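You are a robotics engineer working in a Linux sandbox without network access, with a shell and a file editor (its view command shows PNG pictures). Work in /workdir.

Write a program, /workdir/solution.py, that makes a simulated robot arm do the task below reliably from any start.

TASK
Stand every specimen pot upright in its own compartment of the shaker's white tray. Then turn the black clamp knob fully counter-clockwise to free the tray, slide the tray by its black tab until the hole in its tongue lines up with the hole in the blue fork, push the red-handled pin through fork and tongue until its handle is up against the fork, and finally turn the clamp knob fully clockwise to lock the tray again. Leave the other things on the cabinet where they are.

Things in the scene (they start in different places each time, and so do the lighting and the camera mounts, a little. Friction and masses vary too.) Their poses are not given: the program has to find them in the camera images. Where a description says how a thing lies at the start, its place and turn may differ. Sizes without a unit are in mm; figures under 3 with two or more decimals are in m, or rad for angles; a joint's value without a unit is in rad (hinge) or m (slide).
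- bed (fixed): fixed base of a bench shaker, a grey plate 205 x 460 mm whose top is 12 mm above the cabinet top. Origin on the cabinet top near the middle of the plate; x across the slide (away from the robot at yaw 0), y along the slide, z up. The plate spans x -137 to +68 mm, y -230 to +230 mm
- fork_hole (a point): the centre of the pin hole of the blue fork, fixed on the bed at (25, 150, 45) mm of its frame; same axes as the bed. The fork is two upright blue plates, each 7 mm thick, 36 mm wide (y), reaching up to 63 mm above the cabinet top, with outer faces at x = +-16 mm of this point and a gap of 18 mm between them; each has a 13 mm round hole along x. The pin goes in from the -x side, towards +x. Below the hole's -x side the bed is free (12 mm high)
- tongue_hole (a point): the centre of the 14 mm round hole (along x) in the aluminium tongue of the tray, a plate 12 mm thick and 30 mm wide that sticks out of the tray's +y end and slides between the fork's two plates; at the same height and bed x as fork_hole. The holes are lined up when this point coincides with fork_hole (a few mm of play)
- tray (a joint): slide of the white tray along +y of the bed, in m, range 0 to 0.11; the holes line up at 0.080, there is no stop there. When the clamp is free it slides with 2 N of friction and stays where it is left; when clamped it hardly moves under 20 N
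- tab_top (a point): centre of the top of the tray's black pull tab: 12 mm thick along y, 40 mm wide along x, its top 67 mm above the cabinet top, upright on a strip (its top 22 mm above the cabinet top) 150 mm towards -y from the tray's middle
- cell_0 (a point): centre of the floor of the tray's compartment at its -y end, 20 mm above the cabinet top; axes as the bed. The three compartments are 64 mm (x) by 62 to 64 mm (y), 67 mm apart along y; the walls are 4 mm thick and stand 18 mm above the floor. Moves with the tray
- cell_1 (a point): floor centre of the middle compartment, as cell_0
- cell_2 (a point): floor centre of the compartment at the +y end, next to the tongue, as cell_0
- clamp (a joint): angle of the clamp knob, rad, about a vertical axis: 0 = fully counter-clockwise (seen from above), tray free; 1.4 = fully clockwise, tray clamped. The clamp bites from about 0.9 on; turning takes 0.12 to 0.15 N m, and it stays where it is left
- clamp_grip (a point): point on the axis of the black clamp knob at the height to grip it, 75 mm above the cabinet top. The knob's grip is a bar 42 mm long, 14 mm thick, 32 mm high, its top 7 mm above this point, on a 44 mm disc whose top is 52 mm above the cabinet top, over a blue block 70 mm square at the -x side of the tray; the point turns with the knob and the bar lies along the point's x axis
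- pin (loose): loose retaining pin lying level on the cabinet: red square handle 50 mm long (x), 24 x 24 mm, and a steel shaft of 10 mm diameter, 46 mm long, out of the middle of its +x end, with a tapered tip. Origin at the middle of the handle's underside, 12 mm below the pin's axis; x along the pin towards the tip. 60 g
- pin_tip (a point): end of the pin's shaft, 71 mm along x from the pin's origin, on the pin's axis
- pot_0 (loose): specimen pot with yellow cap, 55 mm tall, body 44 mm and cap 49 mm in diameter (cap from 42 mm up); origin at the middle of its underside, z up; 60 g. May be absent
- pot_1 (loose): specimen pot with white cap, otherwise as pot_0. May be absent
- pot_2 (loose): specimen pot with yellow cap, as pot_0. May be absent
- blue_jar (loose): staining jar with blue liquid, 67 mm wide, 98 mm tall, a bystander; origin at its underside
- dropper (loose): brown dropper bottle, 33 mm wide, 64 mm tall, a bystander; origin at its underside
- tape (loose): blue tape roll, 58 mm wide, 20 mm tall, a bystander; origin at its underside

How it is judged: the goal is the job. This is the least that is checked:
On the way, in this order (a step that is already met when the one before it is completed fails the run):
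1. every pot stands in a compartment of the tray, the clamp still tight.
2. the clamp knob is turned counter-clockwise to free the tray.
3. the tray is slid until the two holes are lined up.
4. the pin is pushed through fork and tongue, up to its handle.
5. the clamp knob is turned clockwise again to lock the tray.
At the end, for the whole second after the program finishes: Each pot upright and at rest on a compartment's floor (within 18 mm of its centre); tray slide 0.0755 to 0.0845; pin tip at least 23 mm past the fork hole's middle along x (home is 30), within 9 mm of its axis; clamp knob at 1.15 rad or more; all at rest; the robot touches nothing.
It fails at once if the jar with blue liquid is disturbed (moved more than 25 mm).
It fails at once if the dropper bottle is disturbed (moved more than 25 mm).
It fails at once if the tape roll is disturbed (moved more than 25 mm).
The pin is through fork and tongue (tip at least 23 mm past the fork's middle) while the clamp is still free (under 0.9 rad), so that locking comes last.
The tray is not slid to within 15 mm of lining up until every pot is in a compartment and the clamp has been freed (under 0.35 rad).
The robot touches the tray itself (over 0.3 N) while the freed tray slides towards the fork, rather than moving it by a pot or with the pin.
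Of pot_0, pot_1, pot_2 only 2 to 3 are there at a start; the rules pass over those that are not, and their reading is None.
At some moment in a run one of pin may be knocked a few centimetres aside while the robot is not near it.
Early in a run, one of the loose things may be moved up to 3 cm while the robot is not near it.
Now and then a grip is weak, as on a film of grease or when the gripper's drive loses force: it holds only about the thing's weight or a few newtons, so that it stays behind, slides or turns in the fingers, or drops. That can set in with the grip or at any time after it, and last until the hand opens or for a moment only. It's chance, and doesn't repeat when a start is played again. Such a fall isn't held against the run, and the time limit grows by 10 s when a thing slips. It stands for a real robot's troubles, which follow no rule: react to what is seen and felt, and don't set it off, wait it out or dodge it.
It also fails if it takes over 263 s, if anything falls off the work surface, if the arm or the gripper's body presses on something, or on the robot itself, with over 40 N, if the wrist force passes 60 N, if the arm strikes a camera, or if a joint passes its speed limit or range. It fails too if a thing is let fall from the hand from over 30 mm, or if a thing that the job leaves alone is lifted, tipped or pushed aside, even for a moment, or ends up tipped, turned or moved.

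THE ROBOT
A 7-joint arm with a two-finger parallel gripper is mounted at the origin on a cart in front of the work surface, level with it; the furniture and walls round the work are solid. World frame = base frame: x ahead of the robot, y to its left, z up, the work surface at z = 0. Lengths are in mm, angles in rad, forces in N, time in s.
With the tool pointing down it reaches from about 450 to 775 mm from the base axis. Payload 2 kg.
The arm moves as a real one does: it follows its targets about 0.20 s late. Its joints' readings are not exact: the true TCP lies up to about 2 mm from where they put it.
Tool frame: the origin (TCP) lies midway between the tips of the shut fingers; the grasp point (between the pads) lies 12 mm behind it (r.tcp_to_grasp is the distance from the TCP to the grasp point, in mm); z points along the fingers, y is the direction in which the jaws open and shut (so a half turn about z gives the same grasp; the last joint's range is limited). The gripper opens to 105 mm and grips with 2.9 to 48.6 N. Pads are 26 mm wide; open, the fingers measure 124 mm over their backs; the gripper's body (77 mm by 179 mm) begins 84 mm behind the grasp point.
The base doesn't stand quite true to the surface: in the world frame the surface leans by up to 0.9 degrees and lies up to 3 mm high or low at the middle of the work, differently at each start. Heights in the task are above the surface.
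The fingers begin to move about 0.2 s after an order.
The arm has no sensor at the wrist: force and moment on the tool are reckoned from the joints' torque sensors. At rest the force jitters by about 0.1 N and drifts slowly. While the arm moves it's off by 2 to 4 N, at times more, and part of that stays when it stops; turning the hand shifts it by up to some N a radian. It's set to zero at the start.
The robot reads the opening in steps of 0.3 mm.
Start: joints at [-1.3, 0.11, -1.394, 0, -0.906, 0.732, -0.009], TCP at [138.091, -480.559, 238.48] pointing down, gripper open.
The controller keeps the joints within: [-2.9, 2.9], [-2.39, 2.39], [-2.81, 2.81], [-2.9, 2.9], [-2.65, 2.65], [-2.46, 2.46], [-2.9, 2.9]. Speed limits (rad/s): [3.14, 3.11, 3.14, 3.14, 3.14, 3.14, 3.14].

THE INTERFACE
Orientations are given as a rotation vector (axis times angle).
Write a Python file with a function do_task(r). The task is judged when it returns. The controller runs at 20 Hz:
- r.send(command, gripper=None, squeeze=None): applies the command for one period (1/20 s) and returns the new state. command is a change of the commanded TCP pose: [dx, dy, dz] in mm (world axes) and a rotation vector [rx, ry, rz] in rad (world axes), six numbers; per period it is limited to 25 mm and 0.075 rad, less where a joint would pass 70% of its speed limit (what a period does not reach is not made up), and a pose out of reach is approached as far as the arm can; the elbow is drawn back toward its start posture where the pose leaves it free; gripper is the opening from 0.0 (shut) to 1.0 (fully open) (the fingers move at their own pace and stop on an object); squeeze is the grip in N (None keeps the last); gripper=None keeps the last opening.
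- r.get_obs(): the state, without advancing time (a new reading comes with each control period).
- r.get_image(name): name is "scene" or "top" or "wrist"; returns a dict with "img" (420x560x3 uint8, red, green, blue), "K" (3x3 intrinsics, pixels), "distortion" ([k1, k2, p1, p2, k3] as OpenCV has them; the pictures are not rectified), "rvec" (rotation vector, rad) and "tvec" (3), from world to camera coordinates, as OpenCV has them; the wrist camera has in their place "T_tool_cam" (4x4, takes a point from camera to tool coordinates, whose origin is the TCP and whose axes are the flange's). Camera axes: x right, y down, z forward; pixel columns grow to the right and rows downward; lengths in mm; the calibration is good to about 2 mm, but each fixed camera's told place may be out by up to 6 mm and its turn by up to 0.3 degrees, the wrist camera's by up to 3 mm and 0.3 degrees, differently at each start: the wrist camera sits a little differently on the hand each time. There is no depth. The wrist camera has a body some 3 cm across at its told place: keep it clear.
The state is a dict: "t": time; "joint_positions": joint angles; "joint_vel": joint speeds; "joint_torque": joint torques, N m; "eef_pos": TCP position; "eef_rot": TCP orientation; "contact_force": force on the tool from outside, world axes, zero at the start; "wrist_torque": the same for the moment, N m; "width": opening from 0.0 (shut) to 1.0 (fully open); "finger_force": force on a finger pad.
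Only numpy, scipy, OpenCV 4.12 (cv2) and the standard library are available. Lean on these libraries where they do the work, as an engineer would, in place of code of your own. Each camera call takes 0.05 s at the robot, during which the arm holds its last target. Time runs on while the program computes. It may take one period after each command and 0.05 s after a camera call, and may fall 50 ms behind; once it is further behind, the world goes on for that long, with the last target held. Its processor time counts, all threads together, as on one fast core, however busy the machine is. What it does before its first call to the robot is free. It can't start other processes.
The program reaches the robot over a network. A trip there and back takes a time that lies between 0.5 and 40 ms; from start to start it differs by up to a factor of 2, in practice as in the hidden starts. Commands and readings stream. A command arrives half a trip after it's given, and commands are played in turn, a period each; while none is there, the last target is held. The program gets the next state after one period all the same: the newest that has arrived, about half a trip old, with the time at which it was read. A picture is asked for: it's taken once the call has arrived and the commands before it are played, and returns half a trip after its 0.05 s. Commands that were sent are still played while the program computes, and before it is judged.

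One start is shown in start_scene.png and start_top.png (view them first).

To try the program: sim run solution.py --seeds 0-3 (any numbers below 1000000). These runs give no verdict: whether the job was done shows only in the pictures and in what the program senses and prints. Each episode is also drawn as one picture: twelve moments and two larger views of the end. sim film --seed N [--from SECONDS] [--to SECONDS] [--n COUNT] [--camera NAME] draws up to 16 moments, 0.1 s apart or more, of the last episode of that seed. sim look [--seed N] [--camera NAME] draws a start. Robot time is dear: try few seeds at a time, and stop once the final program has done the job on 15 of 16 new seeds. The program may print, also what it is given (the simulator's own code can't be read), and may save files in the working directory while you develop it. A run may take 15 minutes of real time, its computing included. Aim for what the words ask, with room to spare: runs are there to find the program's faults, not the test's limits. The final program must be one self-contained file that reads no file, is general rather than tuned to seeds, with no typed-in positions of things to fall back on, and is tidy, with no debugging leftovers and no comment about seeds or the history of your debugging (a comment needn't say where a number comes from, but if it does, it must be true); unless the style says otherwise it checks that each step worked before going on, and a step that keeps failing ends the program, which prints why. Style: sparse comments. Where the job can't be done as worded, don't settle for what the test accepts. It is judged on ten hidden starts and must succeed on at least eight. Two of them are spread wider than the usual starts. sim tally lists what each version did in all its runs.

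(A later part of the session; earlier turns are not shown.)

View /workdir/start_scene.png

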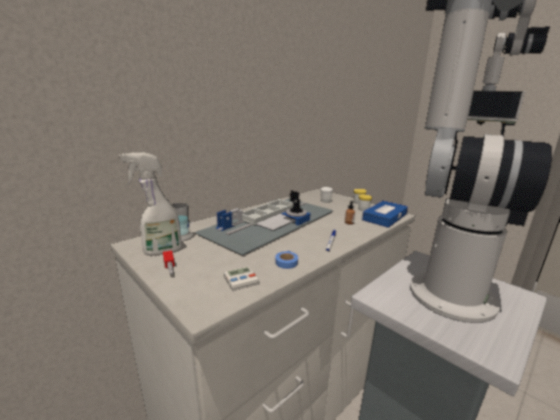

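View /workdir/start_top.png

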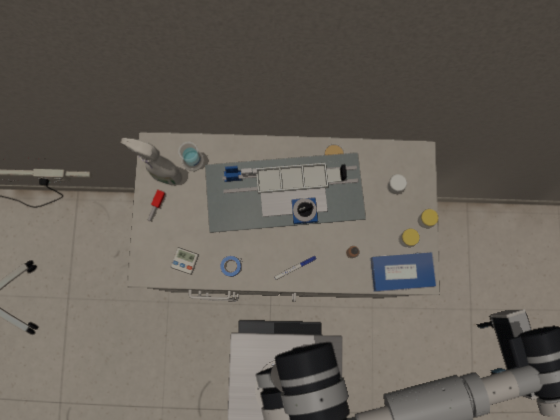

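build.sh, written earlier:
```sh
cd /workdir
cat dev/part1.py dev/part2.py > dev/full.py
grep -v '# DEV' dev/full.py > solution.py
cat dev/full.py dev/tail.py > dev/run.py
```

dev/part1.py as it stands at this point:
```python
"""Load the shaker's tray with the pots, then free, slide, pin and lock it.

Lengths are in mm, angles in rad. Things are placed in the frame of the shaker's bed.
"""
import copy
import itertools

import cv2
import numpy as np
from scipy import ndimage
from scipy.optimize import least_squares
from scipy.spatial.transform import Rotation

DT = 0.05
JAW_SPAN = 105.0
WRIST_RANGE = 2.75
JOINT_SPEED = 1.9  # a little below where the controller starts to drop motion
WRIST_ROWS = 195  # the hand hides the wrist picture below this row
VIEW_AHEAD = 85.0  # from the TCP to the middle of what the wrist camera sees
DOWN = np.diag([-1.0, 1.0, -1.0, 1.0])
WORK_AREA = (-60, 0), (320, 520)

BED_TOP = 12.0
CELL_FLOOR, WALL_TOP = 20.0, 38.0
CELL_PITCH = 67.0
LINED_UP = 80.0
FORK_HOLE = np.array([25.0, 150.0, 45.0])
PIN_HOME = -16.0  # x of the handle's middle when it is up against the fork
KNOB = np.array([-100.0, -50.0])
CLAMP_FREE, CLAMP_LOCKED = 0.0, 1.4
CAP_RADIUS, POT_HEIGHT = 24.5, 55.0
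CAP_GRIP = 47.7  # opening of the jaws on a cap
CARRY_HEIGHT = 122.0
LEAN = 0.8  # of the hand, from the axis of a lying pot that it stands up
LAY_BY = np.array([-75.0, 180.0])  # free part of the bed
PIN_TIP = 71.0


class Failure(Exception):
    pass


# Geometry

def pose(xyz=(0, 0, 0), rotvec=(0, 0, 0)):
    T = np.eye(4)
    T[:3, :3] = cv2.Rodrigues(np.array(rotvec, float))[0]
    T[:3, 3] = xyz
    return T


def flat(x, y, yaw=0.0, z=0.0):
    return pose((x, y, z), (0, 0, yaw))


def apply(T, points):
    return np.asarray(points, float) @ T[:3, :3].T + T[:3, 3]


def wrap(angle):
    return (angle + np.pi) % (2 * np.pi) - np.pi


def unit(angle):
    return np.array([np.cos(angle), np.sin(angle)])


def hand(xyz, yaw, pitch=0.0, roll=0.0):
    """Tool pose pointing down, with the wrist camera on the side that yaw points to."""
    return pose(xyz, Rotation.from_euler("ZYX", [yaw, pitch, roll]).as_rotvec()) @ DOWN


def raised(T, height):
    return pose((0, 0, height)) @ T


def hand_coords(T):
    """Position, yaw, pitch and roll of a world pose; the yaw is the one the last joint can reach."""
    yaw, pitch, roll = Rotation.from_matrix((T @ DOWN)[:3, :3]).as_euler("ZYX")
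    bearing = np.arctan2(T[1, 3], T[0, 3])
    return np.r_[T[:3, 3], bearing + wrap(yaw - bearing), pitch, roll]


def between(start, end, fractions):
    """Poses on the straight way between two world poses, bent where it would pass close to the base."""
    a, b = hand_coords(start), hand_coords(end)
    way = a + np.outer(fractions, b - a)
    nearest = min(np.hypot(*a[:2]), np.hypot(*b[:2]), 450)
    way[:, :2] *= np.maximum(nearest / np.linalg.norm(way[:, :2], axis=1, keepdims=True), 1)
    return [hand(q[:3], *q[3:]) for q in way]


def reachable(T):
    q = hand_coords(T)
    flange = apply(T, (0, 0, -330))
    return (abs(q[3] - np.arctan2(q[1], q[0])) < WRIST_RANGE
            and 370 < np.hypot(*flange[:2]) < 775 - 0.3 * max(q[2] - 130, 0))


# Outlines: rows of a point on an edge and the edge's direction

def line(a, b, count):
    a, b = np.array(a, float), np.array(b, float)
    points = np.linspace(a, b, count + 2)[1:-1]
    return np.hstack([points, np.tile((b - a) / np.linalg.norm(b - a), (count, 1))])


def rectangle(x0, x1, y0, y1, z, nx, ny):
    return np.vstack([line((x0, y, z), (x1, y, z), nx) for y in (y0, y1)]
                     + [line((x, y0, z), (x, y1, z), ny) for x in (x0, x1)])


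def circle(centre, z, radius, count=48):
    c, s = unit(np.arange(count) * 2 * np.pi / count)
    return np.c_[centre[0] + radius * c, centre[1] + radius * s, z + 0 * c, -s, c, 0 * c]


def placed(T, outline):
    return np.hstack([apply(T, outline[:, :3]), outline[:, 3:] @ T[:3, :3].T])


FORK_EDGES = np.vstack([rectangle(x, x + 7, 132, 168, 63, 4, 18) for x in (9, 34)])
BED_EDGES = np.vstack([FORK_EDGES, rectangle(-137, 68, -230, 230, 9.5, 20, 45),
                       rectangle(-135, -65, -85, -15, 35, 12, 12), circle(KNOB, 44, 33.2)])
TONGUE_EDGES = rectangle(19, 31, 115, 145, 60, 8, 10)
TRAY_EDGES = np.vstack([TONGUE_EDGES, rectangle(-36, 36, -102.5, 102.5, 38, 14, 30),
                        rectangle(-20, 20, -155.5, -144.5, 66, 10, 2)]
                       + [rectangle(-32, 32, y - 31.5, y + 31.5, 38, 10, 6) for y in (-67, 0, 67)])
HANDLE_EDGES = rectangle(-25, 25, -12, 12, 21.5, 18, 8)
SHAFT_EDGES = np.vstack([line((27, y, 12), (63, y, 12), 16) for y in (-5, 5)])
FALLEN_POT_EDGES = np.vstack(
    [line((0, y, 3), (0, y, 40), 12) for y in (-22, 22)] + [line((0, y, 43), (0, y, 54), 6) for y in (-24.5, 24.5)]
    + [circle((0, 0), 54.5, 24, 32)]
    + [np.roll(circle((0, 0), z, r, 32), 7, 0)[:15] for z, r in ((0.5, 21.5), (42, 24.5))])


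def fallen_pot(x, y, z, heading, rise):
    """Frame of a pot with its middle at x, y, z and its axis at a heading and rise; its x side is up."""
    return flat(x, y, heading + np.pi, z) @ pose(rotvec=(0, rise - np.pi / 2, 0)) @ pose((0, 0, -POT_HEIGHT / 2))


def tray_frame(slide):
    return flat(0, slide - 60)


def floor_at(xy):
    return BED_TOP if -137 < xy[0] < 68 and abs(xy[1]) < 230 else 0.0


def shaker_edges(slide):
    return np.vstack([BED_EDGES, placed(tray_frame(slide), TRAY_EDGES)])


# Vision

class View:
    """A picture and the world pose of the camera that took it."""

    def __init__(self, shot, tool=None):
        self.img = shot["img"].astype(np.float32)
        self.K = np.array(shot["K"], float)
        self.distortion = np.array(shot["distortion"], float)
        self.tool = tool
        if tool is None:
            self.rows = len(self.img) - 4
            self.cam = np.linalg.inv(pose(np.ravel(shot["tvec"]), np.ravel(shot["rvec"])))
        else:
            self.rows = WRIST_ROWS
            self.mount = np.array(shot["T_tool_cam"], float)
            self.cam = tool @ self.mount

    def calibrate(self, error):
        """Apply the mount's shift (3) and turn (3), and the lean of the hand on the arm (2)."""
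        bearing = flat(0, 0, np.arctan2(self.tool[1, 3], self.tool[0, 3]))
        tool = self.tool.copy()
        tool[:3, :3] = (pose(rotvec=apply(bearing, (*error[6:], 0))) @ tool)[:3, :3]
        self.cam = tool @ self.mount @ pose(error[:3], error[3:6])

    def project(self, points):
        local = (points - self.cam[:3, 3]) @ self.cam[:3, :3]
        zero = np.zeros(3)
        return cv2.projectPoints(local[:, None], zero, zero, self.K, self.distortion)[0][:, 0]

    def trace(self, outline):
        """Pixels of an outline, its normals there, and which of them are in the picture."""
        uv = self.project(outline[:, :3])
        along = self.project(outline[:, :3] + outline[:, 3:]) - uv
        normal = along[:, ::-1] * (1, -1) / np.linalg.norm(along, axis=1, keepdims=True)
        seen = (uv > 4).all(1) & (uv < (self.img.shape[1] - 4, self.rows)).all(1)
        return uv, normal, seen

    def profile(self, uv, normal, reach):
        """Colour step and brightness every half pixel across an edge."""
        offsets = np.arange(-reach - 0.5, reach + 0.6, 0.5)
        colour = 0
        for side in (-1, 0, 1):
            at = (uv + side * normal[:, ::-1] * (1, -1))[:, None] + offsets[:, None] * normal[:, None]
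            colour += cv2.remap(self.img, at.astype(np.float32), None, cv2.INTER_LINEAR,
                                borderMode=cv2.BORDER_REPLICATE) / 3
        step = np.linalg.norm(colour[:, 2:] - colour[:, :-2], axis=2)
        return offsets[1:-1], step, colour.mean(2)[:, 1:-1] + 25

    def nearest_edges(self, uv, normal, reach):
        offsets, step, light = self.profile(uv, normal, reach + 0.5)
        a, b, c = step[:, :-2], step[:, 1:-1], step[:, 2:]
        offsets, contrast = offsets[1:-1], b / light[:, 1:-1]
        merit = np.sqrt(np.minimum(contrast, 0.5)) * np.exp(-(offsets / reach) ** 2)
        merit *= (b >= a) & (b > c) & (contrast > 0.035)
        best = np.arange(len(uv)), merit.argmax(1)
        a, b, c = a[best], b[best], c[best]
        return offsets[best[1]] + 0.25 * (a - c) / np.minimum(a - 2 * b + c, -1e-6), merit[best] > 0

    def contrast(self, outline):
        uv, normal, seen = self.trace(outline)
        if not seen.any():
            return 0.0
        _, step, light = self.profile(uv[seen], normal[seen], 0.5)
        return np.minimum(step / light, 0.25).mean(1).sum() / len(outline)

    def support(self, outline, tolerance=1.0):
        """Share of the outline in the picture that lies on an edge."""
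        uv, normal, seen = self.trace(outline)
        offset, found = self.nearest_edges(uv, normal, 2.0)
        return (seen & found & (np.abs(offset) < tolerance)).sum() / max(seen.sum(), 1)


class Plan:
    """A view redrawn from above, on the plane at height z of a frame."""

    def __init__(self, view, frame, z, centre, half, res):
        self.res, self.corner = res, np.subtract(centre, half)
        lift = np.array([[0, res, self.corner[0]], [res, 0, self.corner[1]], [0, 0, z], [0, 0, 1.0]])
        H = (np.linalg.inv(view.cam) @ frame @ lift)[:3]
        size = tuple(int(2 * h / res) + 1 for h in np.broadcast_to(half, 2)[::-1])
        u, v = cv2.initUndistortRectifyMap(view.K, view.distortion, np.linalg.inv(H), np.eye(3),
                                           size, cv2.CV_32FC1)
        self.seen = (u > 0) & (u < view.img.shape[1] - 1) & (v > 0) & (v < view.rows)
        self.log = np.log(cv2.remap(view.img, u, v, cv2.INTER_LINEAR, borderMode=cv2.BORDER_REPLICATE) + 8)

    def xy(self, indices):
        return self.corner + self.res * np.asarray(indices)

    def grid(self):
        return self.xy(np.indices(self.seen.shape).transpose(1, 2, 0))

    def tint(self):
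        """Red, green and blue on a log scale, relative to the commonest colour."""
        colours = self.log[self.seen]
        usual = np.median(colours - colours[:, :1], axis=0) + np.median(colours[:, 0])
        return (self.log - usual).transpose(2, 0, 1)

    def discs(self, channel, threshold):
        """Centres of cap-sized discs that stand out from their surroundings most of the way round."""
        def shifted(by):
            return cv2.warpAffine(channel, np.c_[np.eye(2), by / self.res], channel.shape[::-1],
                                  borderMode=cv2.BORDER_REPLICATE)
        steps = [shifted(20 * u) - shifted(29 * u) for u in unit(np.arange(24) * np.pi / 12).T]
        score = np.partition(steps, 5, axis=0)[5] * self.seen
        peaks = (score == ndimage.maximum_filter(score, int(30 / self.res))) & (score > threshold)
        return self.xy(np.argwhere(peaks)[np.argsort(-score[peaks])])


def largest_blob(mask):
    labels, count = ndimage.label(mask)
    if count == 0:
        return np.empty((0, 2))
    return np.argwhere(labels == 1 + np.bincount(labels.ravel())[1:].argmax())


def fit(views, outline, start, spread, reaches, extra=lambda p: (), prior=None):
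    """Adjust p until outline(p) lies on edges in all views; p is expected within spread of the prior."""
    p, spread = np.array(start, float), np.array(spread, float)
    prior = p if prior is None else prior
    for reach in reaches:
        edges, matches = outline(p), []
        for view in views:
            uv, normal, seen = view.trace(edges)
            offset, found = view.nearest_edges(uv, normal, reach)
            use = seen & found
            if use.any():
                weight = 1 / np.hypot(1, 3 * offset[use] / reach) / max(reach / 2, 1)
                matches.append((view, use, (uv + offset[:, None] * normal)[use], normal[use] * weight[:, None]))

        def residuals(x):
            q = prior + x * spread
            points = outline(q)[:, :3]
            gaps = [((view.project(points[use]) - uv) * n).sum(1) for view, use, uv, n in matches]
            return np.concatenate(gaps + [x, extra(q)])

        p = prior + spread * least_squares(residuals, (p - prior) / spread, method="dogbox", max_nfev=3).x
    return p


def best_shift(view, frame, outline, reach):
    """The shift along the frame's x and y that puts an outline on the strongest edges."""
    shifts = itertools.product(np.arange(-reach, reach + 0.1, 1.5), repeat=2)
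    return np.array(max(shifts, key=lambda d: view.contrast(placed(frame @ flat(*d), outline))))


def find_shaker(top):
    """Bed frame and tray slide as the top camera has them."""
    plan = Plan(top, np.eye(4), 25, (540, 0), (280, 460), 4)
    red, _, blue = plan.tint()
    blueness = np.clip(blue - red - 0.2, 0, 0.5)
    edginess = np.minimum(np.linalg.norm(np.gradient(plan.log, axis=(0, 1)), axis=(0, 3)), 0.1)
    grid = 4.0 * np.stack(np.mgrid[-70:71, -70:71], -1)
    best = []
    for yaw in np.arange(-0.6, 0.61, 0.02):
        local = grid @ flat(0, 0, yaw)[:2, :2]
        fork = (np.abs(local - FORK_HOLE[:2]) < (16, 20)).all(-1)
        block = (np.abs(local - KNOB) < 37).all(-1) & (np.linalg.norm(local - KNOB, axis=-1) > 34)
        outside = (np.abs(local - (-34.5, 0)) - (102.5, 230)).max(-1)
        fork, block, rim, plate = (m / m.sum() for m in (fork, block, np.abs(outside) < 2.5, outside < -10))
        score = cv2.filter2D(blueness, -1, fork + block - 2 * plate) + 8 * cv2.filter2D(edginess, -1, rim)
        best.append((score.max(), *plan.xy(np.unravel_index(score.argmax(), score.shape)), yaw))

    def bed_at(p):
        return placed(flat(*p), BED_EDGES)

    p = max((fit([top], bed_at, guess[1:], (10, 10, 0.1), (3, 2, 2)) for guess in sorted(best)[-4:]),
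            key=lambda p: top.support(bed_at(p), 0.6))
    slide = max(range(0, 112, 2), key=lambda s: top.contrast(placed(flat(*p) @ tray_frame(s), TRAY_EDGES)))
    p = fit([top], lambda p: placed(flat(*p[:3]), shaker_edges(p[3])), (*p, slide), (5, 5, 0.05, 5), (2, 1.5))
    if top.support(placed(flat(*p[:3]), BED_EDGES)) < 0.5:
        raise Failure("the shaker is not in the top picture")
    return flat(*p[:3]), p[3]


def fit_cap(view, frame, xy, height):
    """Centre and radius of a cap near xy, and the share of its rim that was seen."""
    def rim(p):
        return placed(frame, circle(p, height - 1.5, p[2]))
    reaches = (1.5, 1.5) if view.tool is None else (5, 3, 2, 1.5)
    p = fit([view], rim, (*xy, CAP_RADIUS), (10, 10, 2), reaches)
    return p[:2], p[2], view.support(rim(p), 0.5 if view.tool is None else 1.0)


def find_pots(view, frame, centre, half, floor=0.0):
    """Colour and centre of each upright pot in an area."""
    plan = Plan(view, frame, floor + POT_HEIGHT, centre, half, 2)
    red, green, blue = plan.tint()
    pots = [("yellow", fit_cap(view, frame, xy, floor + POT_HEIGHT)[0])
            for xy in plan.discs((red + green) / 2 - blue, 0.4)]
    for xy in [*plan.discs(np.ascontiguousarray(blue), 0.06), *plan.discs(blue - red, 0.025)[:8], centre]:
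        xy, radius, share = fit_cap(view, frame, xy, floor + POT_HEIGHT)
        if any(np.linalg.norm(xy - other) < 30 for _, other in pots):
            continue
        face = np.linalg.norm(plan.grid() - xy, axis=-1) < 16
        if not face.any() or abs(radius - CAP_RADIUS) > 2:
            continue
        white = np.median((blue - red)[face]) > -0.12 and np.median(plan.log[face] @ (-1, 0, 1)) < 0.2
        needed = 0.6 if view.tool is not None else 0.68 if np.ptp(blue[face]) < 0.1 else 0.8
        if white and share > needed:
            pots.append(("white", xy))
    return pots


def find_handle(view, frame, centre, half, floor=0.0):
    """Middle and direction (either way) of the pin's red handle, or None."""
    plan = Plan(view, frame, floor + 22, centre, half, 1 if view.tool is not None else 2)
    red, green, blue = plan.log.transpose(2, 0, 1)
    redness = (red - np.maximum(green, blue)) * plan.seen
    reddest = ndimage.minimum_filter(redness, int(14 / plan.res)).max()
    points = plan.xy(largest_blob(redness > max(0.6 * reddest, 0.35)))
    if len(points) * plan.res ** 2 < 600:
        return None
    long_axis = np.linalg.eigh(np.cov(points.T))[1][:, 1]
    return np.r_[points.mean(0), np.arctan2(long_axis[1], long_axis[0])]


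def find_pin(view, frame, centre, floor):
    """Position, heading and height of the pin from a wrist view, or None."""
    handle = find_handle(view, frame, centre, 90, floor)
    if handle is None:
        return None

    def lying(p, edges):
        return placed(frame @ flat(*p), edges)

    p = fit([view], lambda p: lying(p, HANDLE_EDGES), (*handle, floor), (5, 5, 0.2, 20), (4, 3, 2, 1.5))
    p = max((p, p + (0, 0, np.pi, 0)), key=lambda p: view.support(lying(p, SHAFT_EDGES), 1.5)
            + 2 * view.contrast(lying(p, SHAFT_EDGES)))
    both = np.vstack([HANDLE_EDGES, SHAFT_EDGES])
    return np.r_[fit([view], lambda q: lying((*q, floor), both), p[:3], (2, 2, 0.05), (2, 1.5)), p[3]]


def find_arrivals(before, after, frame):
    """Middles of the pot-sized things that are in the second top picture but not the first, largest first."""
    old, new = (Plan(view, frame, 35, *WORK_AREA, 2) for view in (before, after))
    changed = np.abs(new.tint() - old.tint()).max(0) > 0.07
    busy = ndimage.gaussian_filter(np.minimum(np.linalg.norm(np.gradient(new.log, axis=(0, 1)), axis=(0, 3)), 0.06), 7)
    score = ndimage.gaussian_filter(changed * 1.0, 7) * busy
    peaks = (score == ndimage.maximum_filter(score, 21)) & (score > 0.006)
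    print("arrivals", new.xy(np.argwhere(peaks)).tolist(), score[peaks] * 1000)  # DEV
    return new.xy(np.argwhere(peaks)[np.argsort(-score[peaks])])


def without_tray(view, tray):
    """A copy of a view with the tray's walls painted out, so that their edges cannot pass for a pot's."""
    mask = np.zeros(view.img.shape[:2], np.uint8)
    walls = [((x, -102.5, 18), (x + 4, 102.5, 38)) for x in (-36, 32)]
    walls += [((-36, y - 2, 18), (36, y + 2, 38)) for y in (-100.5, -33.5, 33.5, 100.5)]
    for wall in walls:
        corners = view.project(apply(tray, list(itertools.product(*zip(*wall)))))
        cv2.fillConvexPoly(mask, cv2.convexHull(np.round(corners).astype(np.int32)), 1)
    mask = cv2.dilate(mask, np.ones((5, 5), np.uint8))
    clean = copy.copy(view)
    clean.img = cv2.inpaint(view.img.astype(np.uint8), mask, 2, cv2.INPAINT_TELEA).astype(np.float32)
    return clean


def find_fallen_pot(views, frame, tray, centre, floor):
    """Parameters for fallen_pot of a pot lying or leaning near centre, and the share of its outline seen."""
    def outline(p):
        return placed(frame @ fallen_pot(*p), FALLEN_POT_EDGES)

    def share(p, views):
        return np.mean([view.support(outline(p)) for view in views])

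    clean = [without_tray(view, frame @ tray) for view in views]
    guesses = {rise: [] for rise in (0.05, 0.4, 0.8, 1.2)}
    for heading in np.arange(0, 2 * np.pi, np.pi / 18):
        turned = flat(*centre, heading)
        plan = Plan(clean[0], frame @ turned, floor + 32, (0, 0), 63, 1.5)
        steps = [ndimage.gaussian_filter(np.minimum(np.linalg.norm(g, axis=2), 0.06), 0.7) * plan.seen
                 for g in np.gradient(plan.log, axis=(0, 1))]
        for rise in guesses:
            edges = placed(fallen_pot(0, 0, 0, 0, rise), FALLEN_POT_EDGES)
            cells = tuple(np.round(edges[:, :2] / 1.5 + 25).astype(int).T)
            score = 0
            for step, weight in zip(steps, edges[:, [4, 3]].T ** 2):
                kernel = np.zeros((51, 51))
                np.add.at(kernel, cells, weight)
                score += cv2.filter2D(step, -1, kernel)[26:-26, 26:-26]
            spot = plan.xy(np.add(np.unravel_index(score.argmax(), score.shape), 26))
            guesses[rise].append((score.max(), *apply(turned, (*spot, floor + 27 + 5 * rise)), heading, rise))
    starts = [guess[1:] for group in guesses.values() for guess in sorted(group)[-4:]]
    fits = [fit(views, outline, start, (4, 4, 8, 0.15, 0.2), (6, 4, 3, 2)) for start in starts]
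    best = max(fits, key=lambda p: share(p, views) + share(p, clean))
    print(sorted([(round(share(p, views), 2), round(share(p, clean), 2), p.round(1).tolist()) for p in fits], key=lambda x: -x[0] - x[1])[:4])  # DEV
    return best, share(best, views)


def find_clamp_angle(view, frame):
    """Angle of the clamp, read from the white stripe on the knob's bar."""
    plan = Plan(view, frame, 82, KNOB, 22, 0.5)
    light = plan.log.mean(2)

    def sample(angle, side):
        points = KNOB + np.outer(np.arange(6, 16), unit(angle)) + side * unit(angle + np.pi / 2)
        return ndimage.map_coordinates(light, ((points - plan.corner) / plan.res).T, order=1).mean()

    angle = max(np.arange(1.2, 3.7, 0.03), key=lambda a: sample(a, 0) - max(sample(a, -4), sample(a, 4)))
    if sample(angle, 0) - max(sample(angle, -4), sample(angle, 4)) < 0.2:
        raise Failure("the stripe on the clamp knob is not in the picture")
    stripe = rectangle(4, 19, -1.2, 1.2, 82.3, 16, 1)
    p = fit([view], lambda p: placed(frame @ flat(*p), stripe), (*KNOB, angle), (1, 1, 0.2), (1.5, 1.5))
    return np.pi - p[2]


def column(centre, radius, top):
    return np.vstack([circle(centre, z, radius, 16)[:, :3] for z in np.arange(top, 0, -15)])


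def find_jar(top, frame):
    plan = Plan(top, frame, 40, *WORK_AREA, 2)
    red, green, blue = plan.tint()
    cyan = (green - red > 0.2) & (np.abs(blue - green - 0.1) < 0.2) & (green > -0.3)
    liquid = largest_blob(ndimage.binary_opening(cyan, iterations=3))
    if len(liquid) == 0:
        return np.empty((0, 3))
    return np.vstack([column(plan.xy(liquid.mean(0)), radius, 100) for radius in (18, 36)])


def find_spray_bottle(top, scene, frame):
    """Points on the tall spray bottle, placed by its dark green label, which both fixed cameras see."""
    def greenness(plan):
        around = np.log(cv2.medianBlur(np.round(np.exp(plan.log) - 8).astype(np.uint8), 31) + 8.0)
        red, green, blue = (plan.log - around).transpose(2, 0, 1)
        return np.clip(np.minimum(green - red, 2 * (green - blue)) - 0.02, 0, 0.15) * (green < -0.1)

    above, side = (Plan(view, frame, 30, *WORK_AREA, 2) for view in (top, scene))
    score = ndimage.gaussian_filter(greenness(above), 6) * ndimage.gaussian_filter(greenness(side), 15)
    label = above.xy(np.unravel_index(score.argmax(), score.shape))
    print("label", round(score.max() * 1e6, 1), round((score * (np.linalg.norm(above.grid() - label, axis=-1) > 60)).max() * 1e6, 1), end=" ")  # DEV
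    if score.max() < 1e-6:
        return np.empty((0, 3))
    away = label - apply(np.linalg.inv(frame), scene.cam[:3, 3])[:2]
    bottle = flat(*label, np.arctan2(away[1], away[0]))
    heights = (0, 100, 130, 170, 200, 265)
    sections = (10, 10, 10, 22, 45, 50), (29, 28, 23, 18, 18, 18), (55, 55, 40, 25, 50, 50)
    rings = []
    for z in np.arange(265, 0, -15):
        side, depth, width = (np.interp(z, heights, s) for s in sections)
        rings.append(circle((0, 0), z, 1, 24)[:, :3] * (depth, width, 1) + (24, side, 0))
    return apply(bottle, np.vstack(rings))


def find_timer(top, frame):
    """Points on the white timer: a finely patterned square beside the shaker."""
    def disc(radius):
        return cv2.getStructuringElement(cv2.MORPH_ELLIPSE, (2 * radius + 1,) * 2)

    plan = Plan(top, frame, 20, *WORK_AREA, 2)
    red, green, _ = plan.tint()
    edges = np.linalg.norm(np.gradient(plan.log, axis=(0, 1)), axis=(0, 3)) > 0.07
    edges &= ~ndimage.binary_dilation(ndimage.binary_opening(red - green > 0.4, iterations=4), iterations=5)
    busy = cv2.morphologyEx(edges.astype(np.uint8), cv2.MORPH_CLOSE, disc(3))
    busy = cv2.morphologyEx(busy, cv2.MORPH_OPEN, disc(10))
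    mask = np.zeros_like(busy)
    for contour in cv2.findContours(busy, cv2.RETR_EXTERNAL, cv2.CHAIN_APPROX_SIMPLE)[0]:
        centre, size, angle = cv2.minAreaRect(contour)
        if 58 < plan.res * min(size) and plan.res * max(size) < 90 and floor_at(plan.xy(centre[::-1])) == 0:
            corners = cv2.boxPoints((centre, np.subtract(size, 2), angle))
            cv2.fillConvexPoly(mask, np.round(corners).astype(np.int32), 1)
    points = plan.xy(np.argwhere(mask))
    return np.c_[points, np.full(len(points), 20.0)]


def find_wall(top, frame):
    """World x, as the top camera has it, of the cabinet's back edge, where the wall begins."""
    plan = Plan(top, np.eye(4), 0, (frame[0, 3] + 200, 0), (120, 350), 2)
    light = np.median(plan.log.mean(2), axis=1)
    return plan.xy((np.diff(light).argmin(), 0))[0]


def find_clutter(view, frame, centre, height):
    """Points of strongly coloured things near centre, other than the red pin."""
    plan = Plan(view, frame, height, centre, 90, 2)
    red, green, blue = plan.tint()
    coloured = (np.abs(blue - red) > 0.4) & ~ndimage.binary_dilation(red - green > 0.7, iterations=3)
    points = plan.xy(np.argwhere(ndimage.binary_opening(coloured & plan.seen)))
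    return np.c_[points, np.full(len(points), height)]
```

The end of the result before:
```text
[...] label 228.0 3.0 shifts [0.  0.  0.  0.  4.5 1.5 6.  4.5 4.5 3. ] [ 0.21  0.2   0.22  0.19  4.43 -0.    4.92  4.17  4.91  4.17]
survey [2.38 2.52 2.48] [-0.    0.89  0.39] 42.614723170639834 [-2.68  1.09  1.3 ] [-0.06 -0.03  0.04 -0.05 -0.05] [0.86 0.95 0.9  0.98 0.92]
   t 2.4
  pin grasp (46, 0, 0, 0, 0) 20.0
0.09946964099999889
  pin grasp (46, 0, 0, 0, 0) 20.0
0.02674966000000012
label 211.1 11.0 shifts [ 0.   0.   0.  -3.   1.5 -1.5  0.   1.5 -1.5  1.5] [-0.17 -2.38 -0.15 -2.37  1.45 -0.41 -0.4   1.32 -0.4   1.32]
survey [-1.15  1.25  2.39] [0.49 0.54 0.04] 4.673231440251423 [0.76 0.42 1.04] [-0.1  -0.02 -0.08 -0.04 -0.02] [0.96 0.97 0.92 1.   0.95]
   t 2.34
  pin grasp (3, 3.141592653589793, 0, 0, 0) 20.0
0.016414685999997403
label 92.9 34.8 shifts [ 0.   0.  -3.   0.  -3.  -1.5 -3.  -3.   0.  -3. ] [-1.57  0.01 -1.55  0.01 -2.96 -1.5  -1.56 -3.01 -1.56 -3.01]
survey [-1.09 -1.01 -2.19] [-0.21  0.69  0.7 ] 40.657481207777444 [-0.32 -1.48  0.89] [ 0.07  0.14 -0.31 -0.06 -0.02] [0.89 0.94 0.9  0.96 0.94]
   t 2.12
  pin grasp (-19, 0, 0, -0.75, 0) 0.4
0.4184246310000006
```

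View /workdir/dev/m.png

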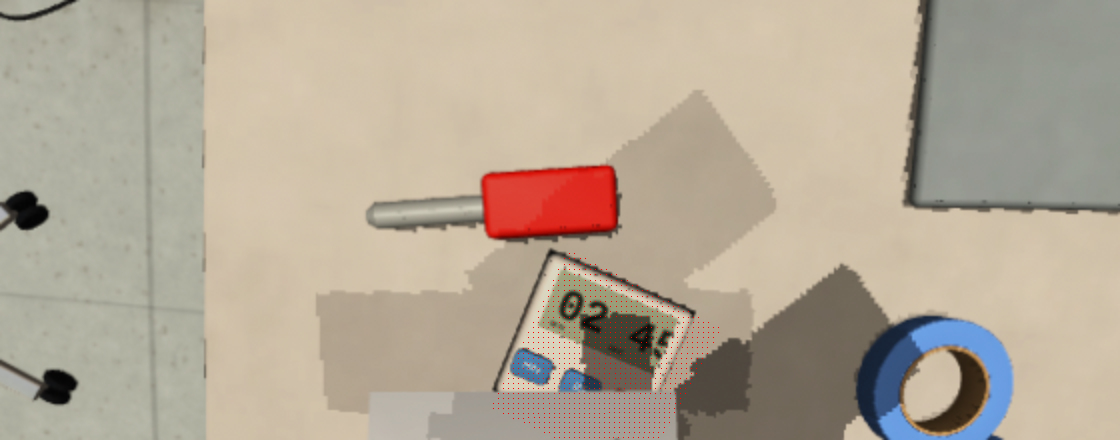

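```bash
cd /workdir && python3 - <<'E'
def rep(f,a,b):
    s=open(f).read(); assert s.count(a)==1,(a,s.count(a)); open(f,'w').write(s.replace(a,b))
p1,p2='dev/part1.py','dev/part2.py'
rep(p1,'''        centre, size, angle = cv2.minAreaRect(contour)
''','''        centre, size, _ = box = cv2.minAreaRect(contour)
''')
rep(p1,'''            corners = cv2.boxPoints((centre, np.subtract(size, 2), angle))
            cv2.fillConvexPoly(mask, np.round(corners).astype(np.int32), 1)
''','''            cv2.fillConvexPoly(mask, np.round(cv2.boxPoints(box)).astype(np.int32), 1)
''')
E
sh dev/build.sh; sim run dev/run.py --seeds 105 | cut -c1-170 | (head -2; tail -22)
python3 - <<'E'
import cv2,numpy as np,glob
ims=[]
for s in (100,101,102,104,106,107,108,109):
    f=sorted(glob.glob(f'/workdir/pics/film_8*_{s}.png'))[-1]; im=cv2.imread(f)
    a=cv2.resize(im[675:,:600],None,fx=.6,fy=.6); b=cv2.resize(im[810:1000,730:1080],(497,270),interpolation=cv2.INTER_CUBIC)
    t=np.hstack([a,b]); cv2.putText(t,str(s),(5,260),0,.8,(0,255,255),2); ims.append(t)
cv2.imwrite('/workdir/dev/m.png',np.vstack([np.hstack(ims[i:i+2]) for i in range(0,8,2)]))
E
```

View /workdir/dev/m.png

```text
seed 105: ran (136.99 s, 2.31 s of it while the program computed)
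  peaks (forces smoothed over 0.04 s; joint_speed as a share of its limit): {'wrist_N': 16.41, 'joint_speed': 0.47}
```

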